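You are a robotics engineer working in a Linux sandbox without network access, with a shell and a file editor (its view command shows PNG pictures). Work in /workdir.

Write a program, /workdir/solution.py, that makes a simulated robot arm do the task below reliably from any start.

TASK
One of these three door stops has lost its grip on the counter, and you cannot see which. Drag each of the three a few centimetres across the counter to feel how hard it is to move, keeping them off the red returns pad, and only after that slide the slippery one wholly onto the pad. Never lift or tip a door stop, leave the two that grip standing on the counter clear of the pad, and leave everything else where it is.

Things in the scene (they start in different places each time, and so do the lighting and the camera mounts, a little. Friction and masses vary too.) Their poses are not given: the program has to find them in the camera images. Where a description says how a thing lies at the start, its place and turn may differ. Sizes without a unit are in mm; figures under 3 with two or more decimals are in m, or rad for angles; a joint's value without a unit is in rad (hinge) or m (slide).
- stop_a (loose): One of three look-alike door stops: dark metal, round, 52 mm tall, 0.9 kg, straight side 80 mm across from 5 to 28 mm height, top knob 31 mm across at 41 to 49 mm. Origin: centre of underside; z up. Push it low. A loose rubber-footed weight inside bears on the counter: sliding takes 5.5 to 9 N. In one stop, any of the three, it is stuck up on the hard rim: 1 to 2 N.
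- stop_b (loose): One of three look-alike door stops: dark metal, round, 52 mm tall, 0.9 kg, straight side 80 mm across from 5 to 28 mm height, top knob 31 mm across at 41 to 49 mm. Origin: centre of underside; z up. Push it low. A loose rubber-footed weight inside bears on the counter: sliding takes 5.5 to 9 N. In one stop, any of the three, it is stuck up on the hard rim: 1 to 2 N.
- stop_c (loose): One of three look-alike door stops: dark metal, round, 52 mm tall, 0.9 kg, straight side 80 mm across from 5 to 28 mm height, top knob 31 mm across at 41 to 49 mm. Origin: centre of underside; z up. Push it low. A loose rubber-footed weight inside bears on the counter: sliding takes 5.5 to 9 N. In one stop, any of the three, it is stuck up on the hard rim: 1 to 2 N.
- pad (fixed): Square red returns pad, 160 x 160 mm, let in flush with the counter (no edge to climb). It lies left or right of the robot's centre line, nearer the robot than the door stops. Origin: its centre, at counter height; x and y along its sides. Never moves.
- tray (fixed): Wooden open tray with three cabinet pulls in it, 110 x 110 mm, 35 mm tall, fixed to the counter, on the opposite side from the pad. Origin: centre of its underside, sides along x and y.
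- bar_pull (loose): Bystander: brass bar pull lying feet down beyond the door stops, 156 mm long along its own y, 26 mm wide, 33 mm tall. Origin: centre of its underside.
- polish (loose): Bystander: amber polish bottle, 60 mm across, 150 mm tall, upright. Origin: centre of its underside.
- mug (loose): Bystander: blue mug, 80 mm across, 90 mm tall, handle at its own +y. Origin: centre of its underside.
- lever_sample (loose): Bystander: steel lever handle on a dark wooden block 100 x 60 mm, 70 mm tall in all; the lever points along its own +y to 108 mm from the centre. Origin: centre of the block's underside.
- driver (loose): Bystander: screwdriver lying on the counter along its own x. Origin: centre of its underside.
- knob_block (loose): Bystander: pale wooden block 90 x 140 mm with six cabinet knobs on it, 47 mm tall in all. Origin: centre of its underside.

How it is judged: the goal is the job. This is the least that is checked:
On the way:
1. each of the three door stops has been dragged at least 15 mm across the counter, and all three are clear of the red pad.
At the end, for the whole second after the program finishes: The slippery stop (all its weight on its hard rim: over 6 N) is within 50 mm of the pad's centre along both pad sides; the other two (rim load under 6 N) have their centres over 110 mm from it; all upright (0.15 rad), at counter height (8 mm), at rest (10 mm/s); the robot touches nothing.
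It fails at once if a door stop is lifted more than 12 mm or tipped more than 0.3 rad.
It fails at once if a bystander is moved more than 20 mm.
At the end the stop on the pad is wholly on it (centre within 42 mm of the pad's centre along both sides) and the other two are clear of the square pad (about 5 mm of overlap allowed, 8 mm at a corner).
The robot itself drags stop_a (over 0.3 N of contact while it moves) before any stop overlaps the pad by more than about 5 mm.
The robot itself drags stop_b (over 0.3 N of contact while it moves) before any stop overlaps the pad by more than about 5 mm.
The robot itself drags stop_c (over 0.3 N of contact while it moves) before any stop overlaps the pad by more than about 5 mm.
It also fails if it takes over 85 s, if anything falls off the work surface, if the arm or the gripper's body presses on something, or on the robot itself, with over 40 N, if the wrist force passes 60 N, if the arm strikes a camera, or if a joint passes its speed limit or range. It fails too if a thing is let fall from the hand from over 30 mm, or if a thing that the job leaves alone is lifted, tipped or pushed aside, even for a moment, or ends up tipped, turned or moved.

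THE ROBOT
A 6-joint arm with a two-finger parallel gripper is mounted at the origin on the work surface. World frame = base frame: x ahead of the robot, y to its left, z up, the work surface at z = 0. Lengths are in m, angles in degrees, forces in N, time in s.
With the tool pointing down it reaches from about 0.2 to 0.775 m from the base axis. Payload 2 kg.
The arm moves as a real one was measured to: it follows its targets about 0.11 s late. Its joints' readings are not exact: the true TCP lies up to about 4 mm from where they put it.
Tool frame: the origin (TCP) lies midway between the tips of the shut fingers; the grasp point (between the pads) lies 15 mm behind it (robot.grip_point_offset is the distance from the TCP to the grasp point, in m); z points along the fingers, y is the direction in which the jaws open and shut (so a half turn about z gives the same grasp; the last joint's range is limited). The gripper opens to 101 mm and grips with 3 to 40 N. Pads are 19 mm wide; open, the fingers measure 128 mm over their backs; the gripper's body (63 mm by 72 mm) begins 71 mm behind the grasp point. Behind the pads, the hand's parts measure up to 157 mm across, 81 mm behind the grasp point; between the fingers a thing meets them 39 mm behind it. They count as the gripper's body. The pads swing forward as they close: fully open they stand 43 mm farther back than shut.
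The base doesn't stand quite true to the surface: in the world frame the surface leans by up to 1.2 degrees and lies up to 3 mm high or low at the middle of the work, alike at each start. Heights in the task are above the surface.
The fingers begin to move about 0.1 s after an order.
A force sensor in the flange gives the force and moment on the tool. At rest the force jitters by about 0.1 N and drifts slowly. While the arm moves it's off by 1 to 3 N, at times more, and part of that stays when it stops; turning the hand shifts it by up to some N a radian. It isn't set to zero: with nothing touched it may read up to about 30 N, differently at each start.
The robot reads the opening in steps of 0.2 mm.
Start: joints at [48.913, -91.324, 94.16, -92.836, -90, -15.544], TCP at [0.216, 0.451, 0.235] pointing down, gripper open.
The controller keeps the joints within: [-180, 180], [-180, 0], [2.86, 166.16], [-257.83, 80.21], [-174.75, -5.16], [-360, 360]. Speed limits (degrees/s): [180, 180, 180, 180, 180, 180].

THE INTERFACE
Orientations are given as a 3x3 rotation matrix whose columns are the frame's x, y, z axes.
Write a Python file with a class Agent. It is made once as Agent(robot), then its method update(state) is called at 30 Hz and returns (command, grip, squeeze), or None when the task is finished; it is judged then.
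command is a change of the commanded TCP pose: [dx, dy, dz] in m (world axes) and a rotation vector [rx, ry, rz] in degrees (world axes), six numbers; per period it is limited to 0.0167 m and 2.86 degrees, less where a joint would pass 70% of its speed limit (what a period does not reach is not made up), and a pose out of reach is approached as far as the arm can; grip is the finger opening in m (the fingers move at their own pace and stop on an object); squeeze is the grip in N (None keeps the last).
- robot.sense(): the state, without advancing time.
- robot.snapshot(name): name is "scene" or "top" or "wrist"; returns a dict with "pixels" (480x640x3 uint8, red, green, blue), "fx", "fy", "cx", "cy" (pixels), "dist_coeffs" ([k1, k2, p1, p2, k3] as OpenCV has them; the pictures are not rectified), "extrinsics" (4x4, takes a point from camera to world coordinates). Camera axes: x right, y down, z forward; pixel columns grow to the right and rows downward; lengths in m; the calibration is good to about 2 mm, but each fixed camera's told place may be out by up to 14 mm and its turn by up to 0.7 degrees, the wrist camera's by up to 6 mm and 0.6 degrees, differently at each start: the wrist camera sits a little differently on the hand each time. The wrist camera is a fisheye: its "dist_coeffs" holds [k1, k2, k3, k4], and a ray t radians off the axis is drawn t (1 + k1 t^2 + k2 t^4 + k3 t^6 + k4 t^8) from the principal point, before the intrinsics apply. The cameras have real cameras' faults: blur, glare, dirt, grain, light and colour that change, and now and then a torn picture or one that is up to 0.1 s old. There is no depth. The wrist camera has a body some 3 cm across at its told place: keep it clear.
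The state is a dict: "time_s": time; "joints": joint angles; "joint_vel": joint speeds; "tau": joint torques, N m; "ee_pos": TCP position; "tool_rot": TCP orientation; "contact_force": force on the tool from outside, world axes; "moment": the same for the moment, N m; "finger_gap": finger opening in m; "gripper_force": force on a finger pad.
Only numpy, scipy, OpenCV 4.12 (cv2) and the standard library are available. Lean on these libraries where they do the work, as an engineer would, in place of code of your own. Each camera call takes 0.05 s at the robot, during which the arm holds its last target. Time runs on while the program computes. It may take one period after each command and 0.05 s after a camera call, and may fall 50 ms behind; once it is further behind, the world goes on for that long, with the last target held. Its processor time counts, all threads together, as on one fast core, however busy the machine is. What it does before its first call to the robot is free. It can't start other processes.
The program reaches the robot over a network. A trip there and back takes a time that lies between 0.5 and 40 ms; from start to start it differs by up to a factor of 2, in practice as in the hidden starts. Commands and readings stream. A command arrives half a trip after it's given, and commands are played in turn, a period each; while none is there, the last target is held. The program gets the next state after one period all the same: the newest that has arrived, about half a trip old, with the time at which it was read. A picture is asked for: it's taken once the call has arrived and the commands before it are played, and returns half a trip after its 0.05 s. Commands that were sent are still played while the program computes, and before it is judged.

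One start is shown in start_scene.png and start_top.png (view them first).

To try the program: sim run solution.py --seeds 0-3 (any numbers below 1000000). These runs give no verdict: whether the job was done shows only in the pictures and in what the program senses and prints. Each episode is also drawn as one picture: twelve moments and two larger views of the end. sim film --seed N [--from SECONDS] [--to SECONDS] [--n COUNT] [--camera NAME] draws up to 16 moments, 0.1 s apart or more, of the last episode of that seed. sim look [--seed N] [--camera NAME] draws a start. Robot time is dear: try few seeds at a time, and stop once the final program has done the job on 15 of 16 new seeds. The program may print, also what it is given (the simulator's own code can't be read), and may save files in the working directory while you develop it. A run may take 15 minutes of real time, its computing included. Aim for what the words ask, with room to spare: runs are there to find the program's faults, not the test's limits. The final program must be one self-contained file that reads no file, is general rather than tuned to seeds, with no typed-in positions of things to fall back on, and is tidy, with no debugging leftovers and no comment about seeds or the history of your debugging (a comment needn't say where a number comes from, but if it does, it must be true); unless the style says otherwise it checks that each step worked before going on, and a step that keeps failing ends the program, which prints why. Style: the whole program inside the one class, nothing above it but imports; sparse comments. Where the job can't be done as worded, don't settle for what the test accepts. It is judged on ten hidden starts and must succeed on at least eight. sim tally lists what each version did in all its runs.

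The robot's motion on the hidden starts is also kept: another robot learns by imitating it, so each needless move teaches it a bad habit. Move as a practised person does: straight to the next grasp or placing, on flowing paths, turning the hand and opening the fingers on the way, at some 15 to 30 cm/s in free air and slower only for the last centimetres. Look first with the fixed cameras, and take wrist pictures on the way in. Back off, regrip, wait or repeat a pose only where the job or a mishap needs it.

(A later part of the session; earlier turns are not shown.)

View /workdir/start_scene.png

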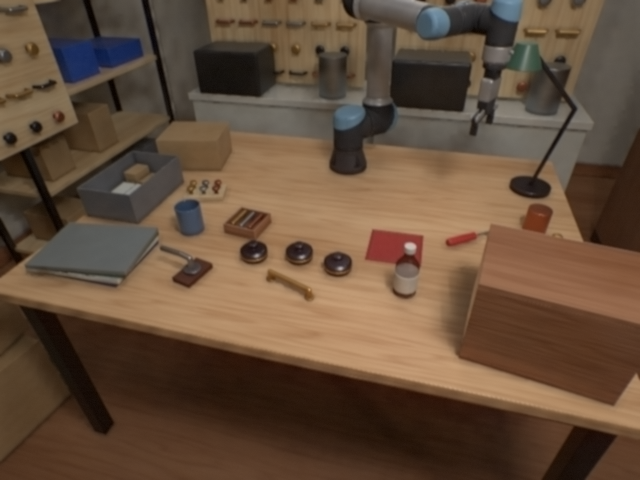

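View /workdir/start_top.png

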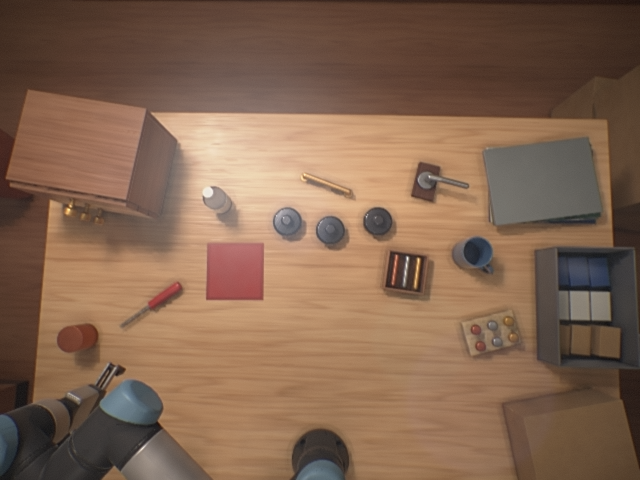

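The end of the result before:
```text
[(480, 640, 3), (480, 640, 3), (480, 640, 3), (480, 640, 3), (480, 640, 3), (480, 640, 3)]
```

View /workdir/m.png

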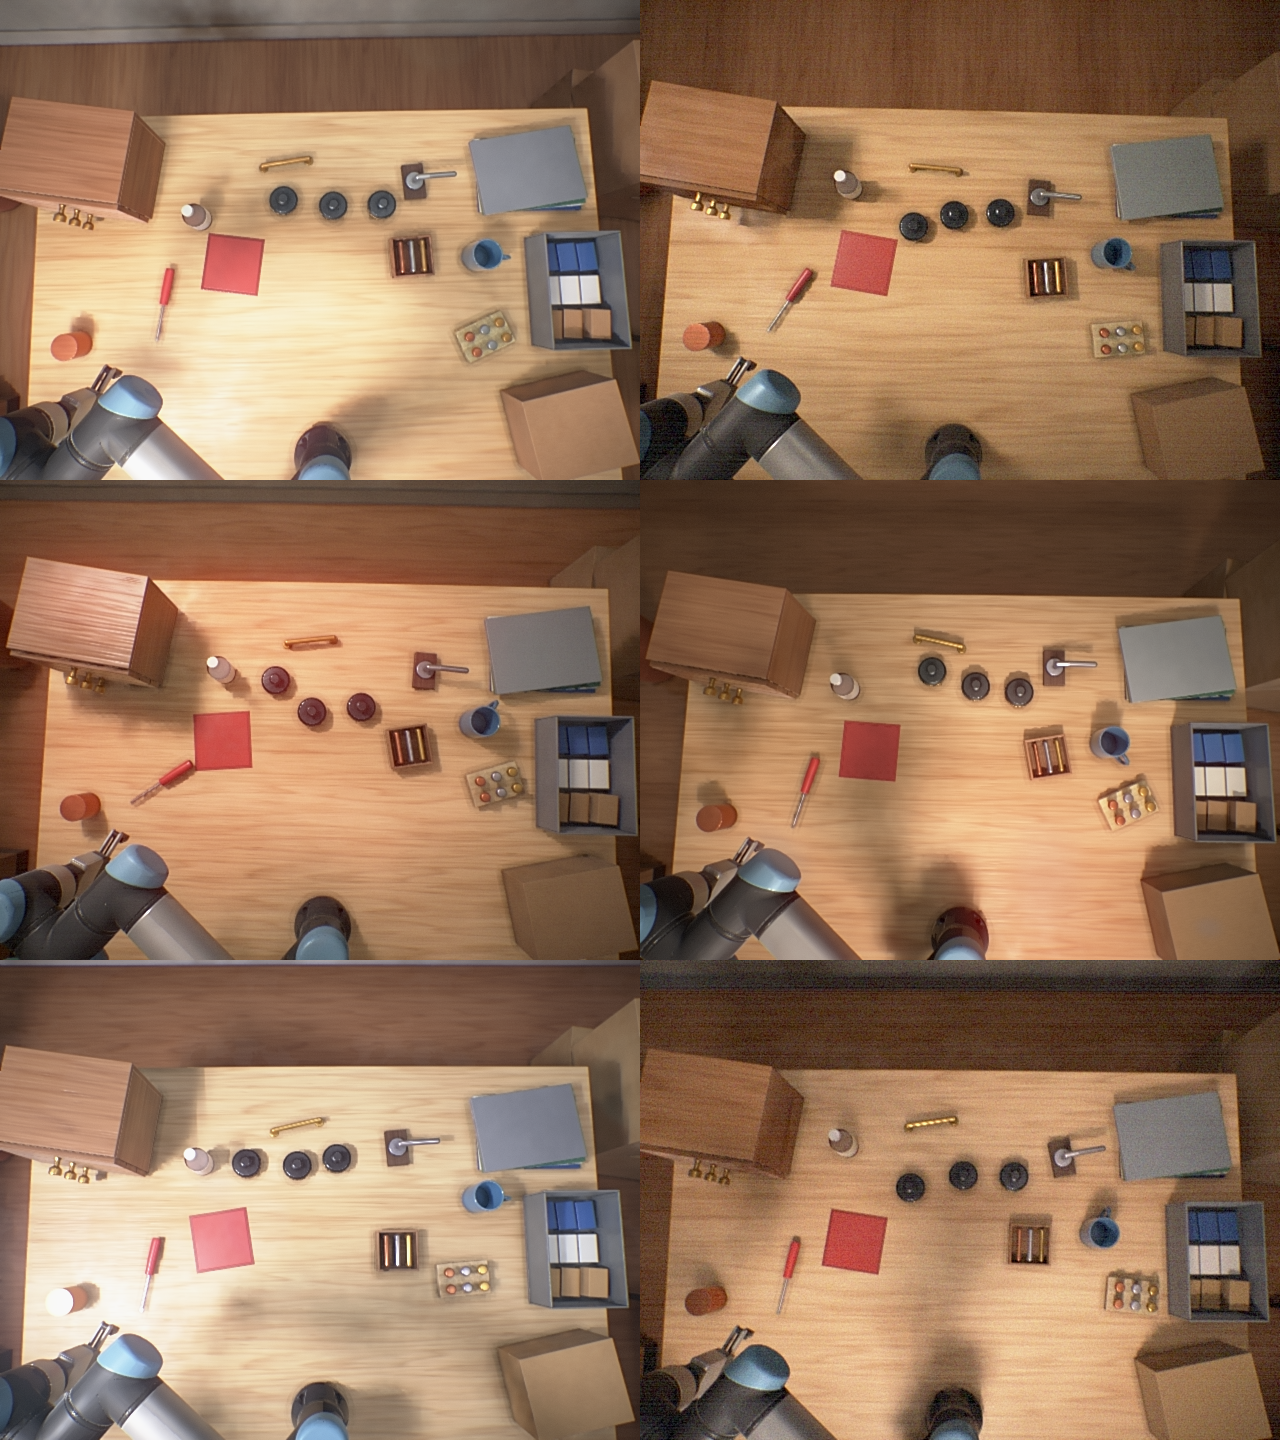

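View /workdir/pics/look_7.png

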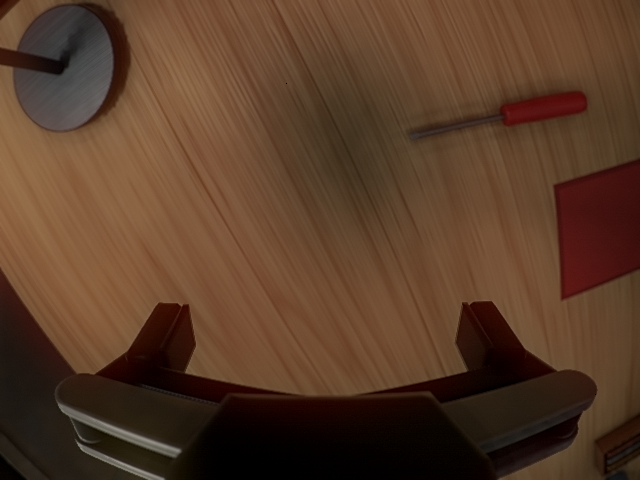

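```bash
cd /workdir; mkdir -p looks; time (for s in $(seq 0 39); do p=$(sim look --seed $s --camera top | awk '{print $2}'); mv $p looks/top_$s.png; done); python3 -c "
import cv2,numpy as np
ims=[cv2.imread(f'looks/top_{i}.png')[110:350,130:530] for i in range(7,39)]
cv2.imwrite('m.png',np.vstack([np.hstack(ims[i:i+4]) for i in range(0,32,4)]))"
```

View /workdir/m.png

```text

real	1m43.864s
user	0m1.151s
sys	0m0.344s
```

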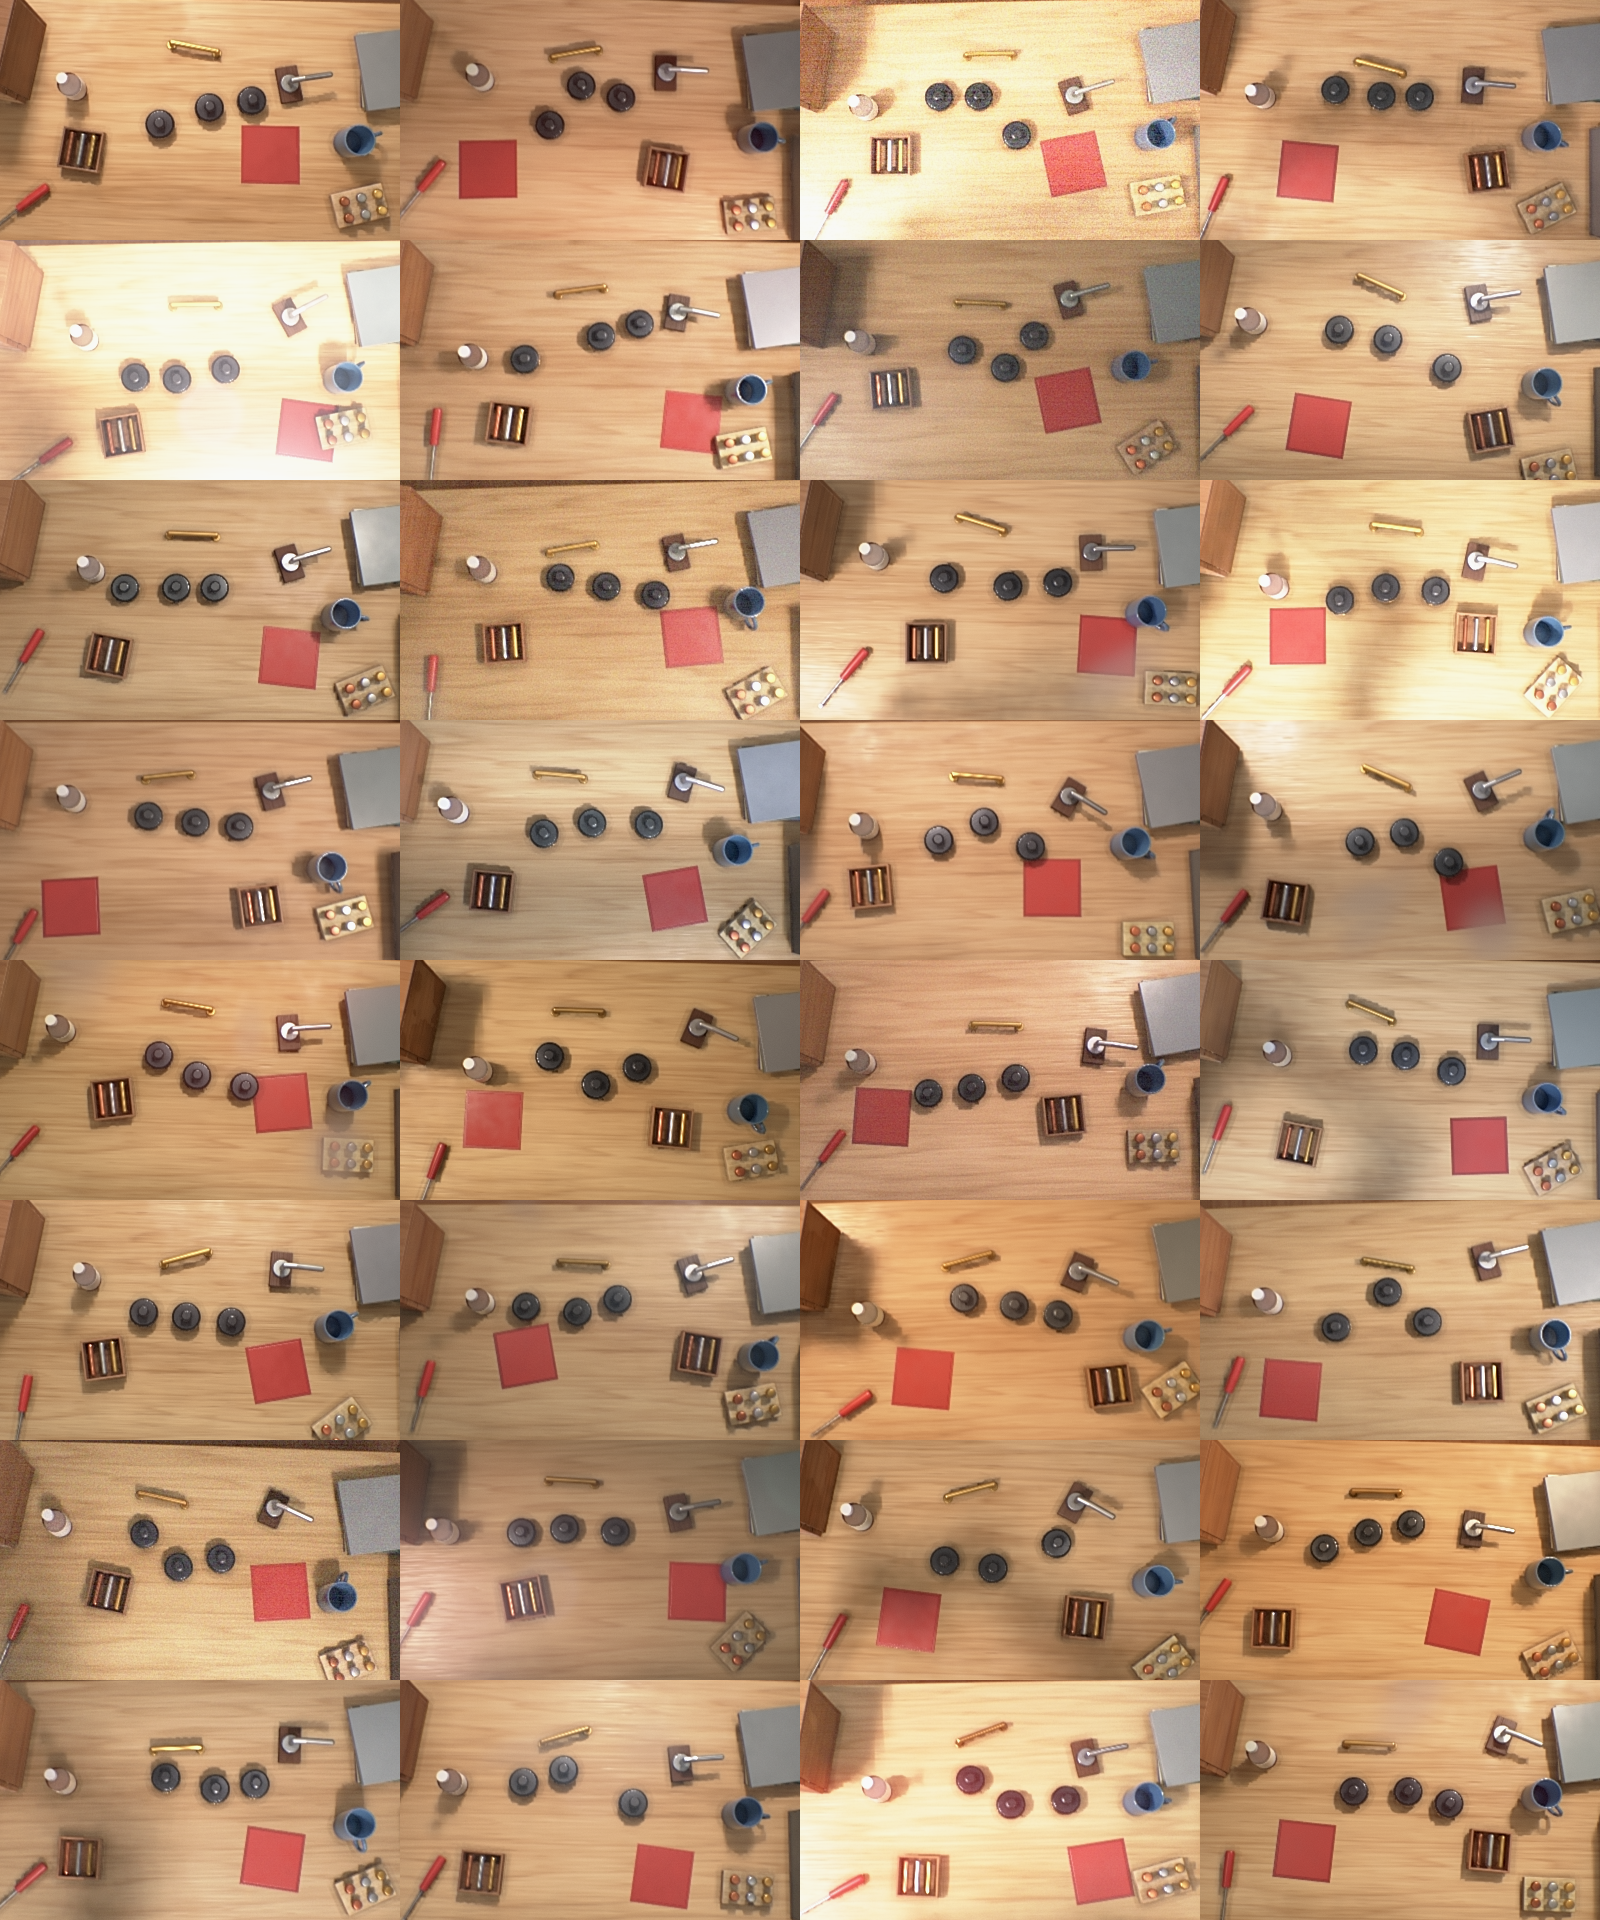

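```bash
cd /workdir; mkdir -p dat; cat > ex1.py <<'E'
import numpy as np, cv2, pickle
from scipy.spatial.transform import Rotation as Rot
class Agent:
    def __init__(s, robot):
        s.r=robot; s.log=[]; s.pics=[]; s.g=s.run(); s.grip=0.101; s.tag=''
    def snap(s,n):
        d=s.r.snapshot(n); d['name']=n; d['st']=s.r.sense(); d['tag']=s.tag; s.pics.append(d); return d
    def update(s,st):
        s.st=st; s.log.append(dict(st,tag=s.tag,cmd=getattr(s,'p',st['ee_pos']).copy()))
        try: c=next(s.g)
        except StopIteration:
            pickle.dump((s.log,s.pics),open('dat/ex1.pkl','wb')); return None
        return c,s.grip,20
    def move(s,p,yaw,T):
        R=Rot.from_euler('z',yaw,degrees=True)*Rot.from_euler('x',180,degrees=True)
        rv=(R*s.R.inv()).as_rotvec(degrees=True); d=np.array(p)-s.p; n=int(T*30); u0=0
        for i in range(1,n+1):
            t=i/n; u=t**3*(10-15*t+6*t*t); s.p=s.p+d*(u-u0)
            yield np.r_[d*(u-u0),rv*(u-u0)]; u0=u
        s.R=R
    def wait(s,T):
        for i in range(int(T*30)): yield np.zeros(6)
    def run(s):
        s.p=np.array(s.st['ee_pos']); s.R=Rot.from_matrix(s.st['tool_rot'])
        np.set_printoptions(precision=4,suppress=True)
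        print(s.st, s.r.grip_point_offset)
        for n in ('top','scene','wrist'):
            d=s.snap(n); print({k:v for k,v in d.items() if k not in('pixels','st')})
        y0=np.degrees(np.arctan2(s.st['tool_rot'][1][0],s.st['tool_rot'][0][0])); print(y0)
        yield from s.wait(.5)
        s.tag='go'; yield from s.move([.55,0,.16],y0,2.6); yield from s.wait(.5); s.snap('wrist'); s.snap('scene'); s.snap('top')
        yield from s.move([.58,0,.08],y0+45,1.2); yield from s.wait(.4); s.snap('wrist'); s.snap('scene')
        yield from s.move([.40,0,.08],y0+45,1.2); yield from s.wait(.4)
        for g in (.101,.094,.088,.08,.06,.03,0.0):
            s.grip=g; s.tag='g%g'%g; yield from s.wait(.6); s.snap('wrist')
        s.grip=.101
        for i,d in enumerate([(1,0),(-1,0),(0,1),(0,-1),(.7,.7),(-.7,-.7)]):
            s.tag='d%d'%i; yield from s.move(s.p+np.r_[d,0]*.035,y0+45,1.0); yield from s.wait(.5)
        s.tag='dn'; yield from s.move([.40,0,-.01],y0+45,1.2); yield from s.wait(.5); s.snap('wrist'); s.snap('scene')
E
sim run ex1.py --seeds 0
```

```text
seed 0: ran (24.27 s)
  peaks (forces smoothed over 0.04 s; joint_speed as a share of its limit): {'wrist_N': 0.79, 'joint_speed': 0.37}
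  printed:
    {'time_s': 0.0, 'joints': array([ 48.9136, -91.3237,  94.1599, -92.8364, -90.0002, -15.5448]), 'joint_vel': array([ 0.0307, -0.022 , -0.0564, -0.0281, -0.0619, -0.0088]), 'tau': array([  0.4643, -21.9955, -22.4504,  -2.4185,   0.0096,   0.0196]), 'ee_pos': array([0.2156, 0.4511, 0.235 ]), 'tool_rot': array([[ 0.4312,  0.9023,  0.    ],
           [ 0.9023, -0.4312,  0.    ],
           [ 0.    ,  0.    , -1.    ]]), 'contact_force': array([  8.3901,  16.1537, -27.0592]), 'moment': array([ 0.3809, -0.4866, -0.1712]), 'gripper_force': 0.0, 'finger_gap': 0.100794} 0.015
    {'fx': 430.63, 'fy': 430.56, 'cx': 314.25, 'cy': 244.6, 'dist_coeffs': array([-0.0498,  0.0519, -0.0003,  0.0008, -0.0152]), 'extrinsics': array([[-0.013 , -0.9934,  0.1141,  0.4295],
           [-0.9999,  0.0131,  0.0002,  0.004 ],
           [-0.0017, -0.1141, -0.9935,  1.1701],
           [ 0.    ,  0.    ,  0.    ,  1.    ]]), 'name': 'top', 'tag': ''}
    {'fx': 425.72, 'fy': 425.72, 'cx': 319.5, 'cy': 239.5, 'dist_coeffs': array([-0.05,  0.06,  0.  ,  0.  ,  0.  ]), 'extrinsics': array([[-0.2927,  0.5838, -0.7573,  1.5099],
           [ 0.9561,  0.188 , -0.2246,  0.3109],
           [ 0.0112, -0.7899, -0.6132,  0.8213],
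           [ 0.    ,  0.    ,  0.    ,  1.    ]]), 'name': 'scene', 'tag': ''}
    {'fx': 419.3, 'fy': 419.0, 'cx': 319.5, 'cy': 239.5, 'dist_coeffs': array([-0.012,  0.   ,  0.   ,  0.   ]), 'extrinsics': array([[ 0.9019, -0.4004, -0.162 ,  0.2472],
           [-0.4319, -0.8367, -0.3366,  0.5282],
           [-0.0007,  0.3735, -0.9276,  0.4094],
           [ 0.    ,  0.    ,  0.    ,  1.    ]]), 'name': 'wrist', 'tag': ''}
    64.45843950151618
seed 0 drawn, picture: /workdir/pics/film_1_0.png
1 run
```

```bash
cd /workdir; python3 -c "
import pickle,cv2,numpy as np
np.set_printoptions(precision=4,suppress=True,linewidth=160)
log,pics=pickle.load(open('dat/ex1.pkl','rb'))
for i,p in enumerate(pics):
    if p['name']=='wrist':
        T=np.eye(4);T[:3,:3]=p['st']['tool_rot'];T[:3,3]=p['st']['ee_pos']
        M=np.linalg.inv(T)@p['extrinsics'];print(i,p['tag'],p['st']['finger_gap'],p['st']['ee_pos'],M[:3,3])
print(M)
ims=[p['pixels'][...,::-1] for p in pics[3:]]
print(len(ims))
while len(ims)%3: ims.append(ims[0]*0)
cv2.imwrite('m.png',np.vstack([np.hstack(ims[i:i+3]) for i in range(0,len(ims),3)]))
"; python3 -c "import matplotlib; print(matplotlib.__version__)"
```

View /workdir/m.png

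View /workdir/pics/film_1_0.png

```text
2  0.100794 [0.2156 0.4511 0.235 ] [ 0.0831 -0.0047 -0.1744]
3 go 0.100794 [0.55 0.   0.16] [ 0.0831 -0.0047 -0.1744]
6 go 0.100794 [0.58 0.   0.08] [ 0.0831 -0.0047 -0.1744]
8 g0.101 0.100794 [ 0.4  -0.    0.08] [ 0.0831 -0.0047 -0.1744]
9 g0.094 0.093946 [ 0.4  -0.    0.08] [ 0.0831 -0.0047 -0.1744]
10 g0.088 0.087954 [ 0.4  -0.    0.08] [ 0.0831 -0.0047 -0.1744]
11 g0.08 0.080036 [ 0.4  -0.    0.08] [ 0.0831 -0.0047 -0.1744]
12 g0.06 0.05992 [ 0.4  -0.    0.08] [ 0.0831 -0.0047 -0.1744]
13 g0.03 0.02996 [ 0.4  -0.    0.08] [ 0.0831 -0.0047 -0.1744]
14 g0 -0.0 [ 0.4  -0.    0.08] [ 0.0831 -0.0047 -0.1744]
15 dn 0.100794 [ 0.4  -0.   -0.01] [ 0.0831 -0.0047 -0.1744]
[[-0.0008 -0.9276 -0.3735  0.0831]
 [ 1.     -0.0005 -0.001  -0.0047]
 [ 0.0008 -0.3735  0.9276 -0.1744]
 [ 0.      0.      0.      1.    ]]
14
Traceback (most recent call last):
  File "<string>", line 1, in <module>
    import matplotlib; print(matplotlib.__version__)
    ^^^^^^^^^^^^^^^^^
ModuleNotFoundError: No module named 'matplotlib'
```

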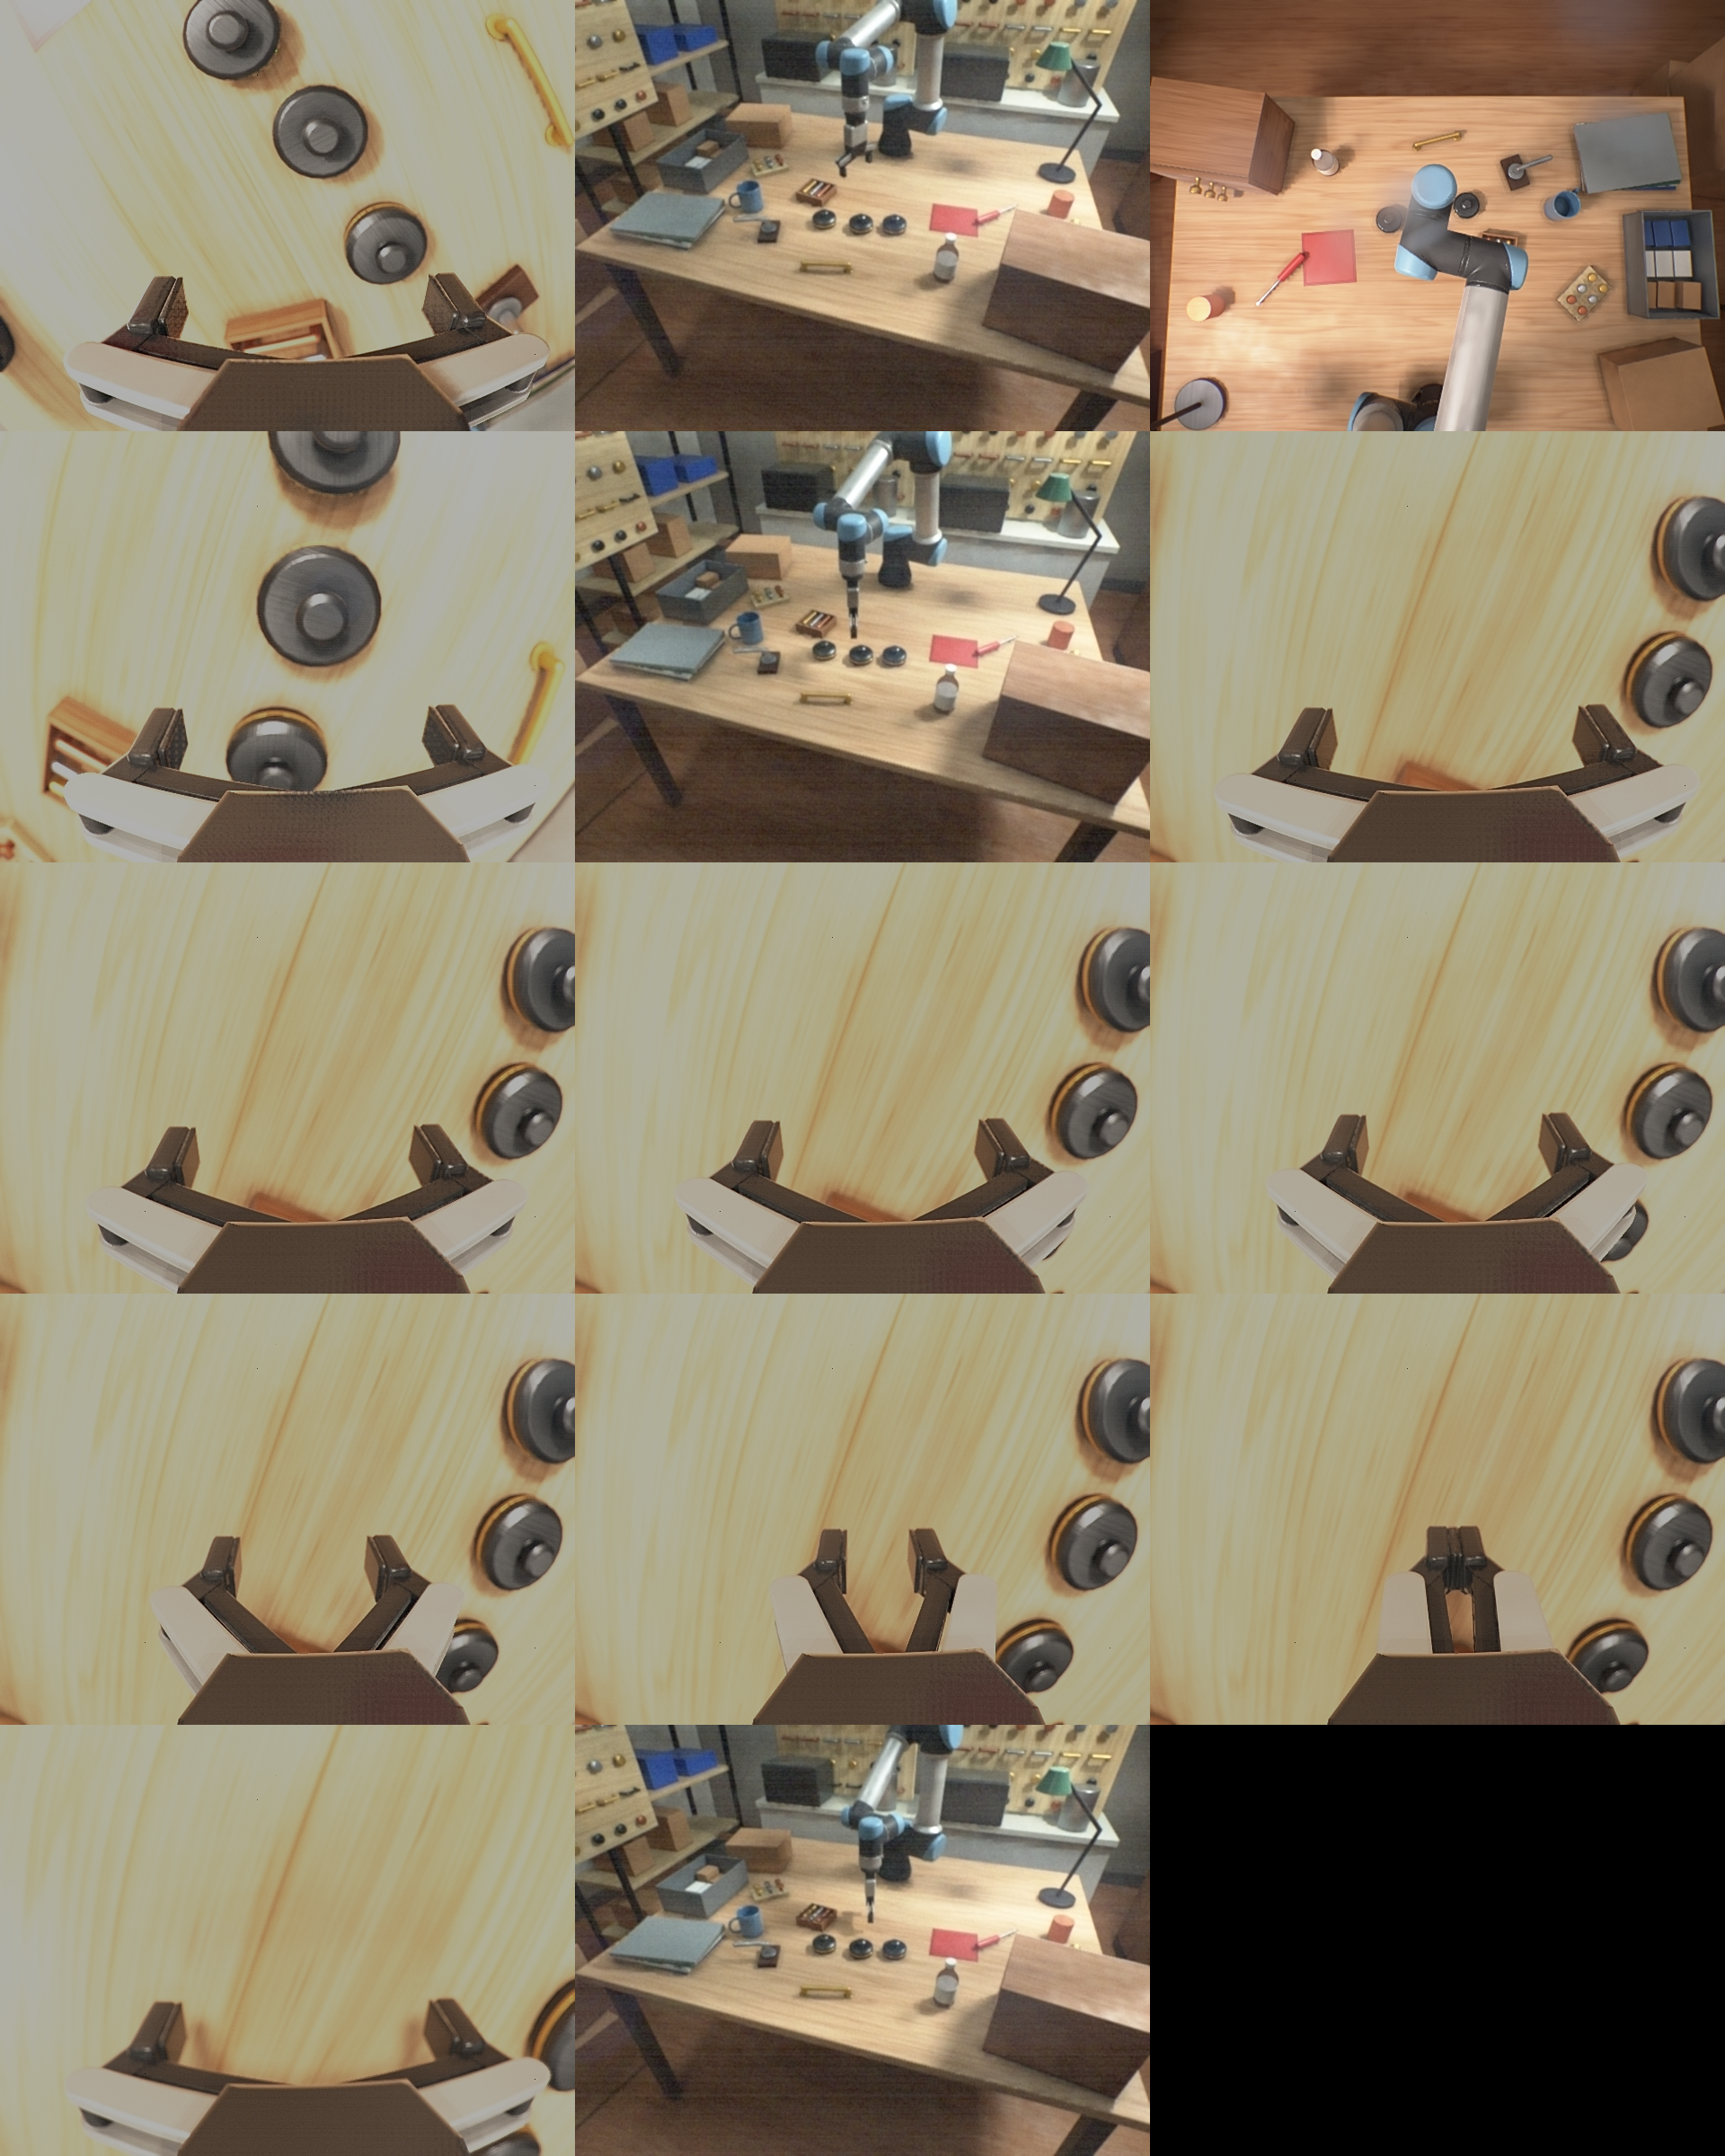

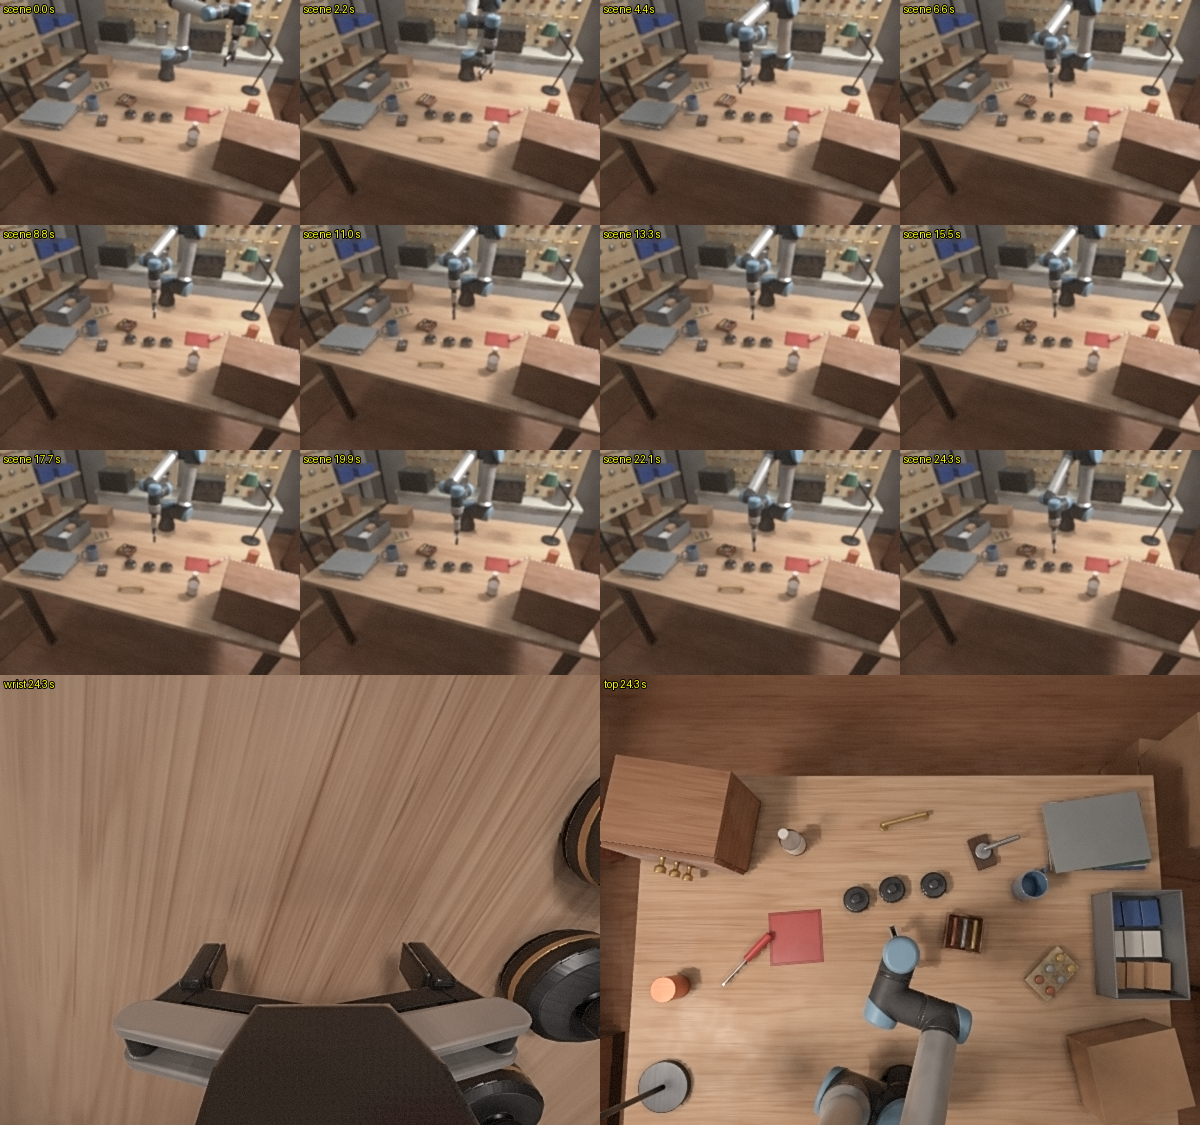

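```bash
cd /workdir; cat > plot.py <<'E'
import cv2,numpy as np
def plot(t,panels,fn,W=1600,H=230,marks=()):
    out=[]
    for name,Y in panels:
        Y=np.array(Y,float).reshape(len(t),-1); im=np.full((H,W,3),255,np.uint8)
        lo,hi=Y.min(),Y.max()+1e-9
        X=60+(np.array(t)-t[0])/(t[-1]-t[0])*(W-70)
        for v in np.linspace(lo,hi,5):
            y=int(H-15-(v-lo)/(hi-lo)*(H-30)); cv2.line(im,(60,y),(W,y),(220,220,220)); cv2.putText(im,'%.3g'%v,(0,y+4),0,.45,(0,0,0))
        for s in range(int(t[0])+1,int(t[-1])+1):
            x=int(np.interp(s,t,X)); cv2.line(im,(x,0),(x,H),(220,220,220)); cv2.putText(im,str(s),(x,H-2),0,.4,(0,0,0))
        for k in range(Y.shape[1]):
            cv2.polylines(im,[np.c_[X,H-15-(Y[:,k]-lo)/(hi-lo)*(H-30)].astype(np.int32)],False,[(0,0,255),(0,150,0),(255,0,0),(0,0,0),(200,0,200),(0,180,180)][k],1,cv2.LINE_AA)
        cv2.putText(im,name,(70,14),0,.5,(0,0,0)); out.append(im)
    cv2.imwrite(fn,np.vstack(out))
E
python3 -c "
import pickle,numpy as np
from plot import plot
log,pics=pickle.load(open('dat/ex1.pkl','rb'))
g=lambda k:np.array([l[k] for l in log])
t=g('time_s')
plot(t,[('F',g('contact_force')-g('contact_force')[0]),('M',g('moment')-g('moment')[0]),('pos',g('ee_pos')),('err',g('cmd')-g('ee_pos')),('gap',g('finger_gap')),('gf',g('gripper_force'))],'m.png')
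print(np.round(np.diff(t)[:30],3))
"
```

View /workdir/m.png

```text
[0.25  0.033 0.033 0.033 0.033 0.033 0.033 0.033 0.033 0.033 0.033 0.033
 0.033 0.033 0.033 0.033 0.033 0.033 0.033 0.033 0.033 0.033 0.033 0.033
 0.033 0.033 0.033 0.033 0.033 0.033]
```

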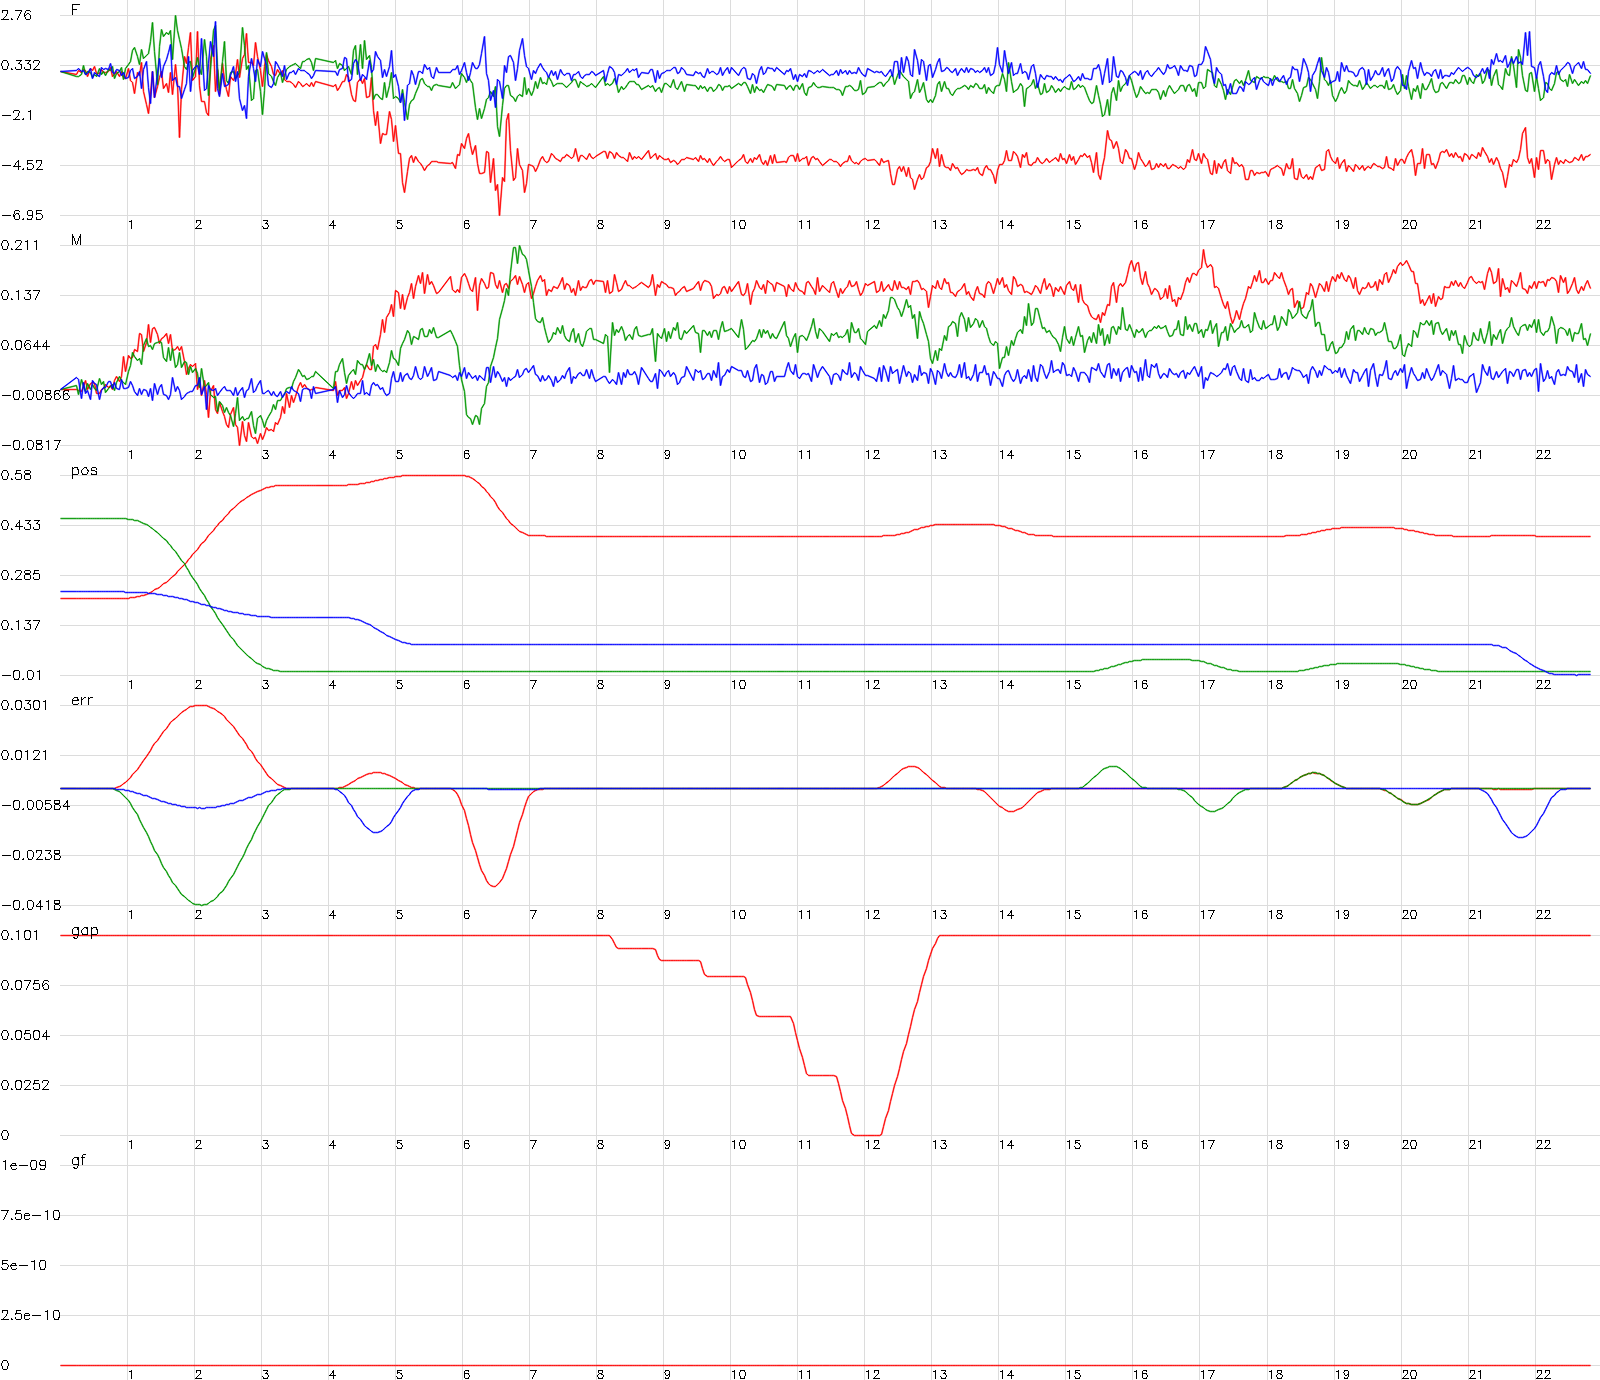

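```bash
cd /workdir; (for s in $(seq 40 79); do p=$(sim look --seed $s --camera top | awk '{print $2}'); mv $p looks/top_$s.png; done) ; cat > per.py <<'E'
import numpy as np, cv2, pickle, time
from scipy import ndimage
log,pics=pickle.load(open('dat/ex1.pkl','rb'))
def shot(i):
    d=dict(pics[0]); d['pixels']=cv2.imread(f'looks/top_{i}.png')[...,::-1].copy(); return d
CELL=.002; ORG=np.array([.2,-.6]); SIZE=(340,600)
def plan_view(shot,z,origin,size,cell):
    K=np.array([[shot['fx'],0,shot['cx']],[0,shot['fy'],shot['cy']],[0,0,1]])
    G=np.array([[0,cell,origin[0]],[cell,0,origin[1]],[0,0,z],[0,0,1]])
    H=(np.linalg.inv(shot['extrinsics'])@G)[:3]
    D=np.asarray(shot['dist_coeffs'],float)
    lens=cv2.fisheye if len(D)==4 else cv2
    m=lens.initUndistortRectifyMap(K,D,np.linalg.inv(H),np.eye(3),size[::-1],cv2.CV_32FC1)
    return cv2.remap(shot['pixels'],*m,cv2.INTER_LINEAR,borderMode=cv2.BORDER_REPLICATE).astype(np.float32)
E
python3 -c "
from per import *
ims=[plan_view(shot(i),.028,ORG,SIZE,CELL)[::-1,::-1,::-1].astype(np.uint8)[20:300,50:550] for i in range(40,80)]
ims=[cv2.resize(i,None,fx=.8,fy=.8,interpolation=cv2.INTER_AREA) for i in ims]
cv2.imwrite('m.png',np.vstack([np.hstack(ims[i:i+5]) for i in range(0,40,5)]))"
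```

View /workdir/m.png

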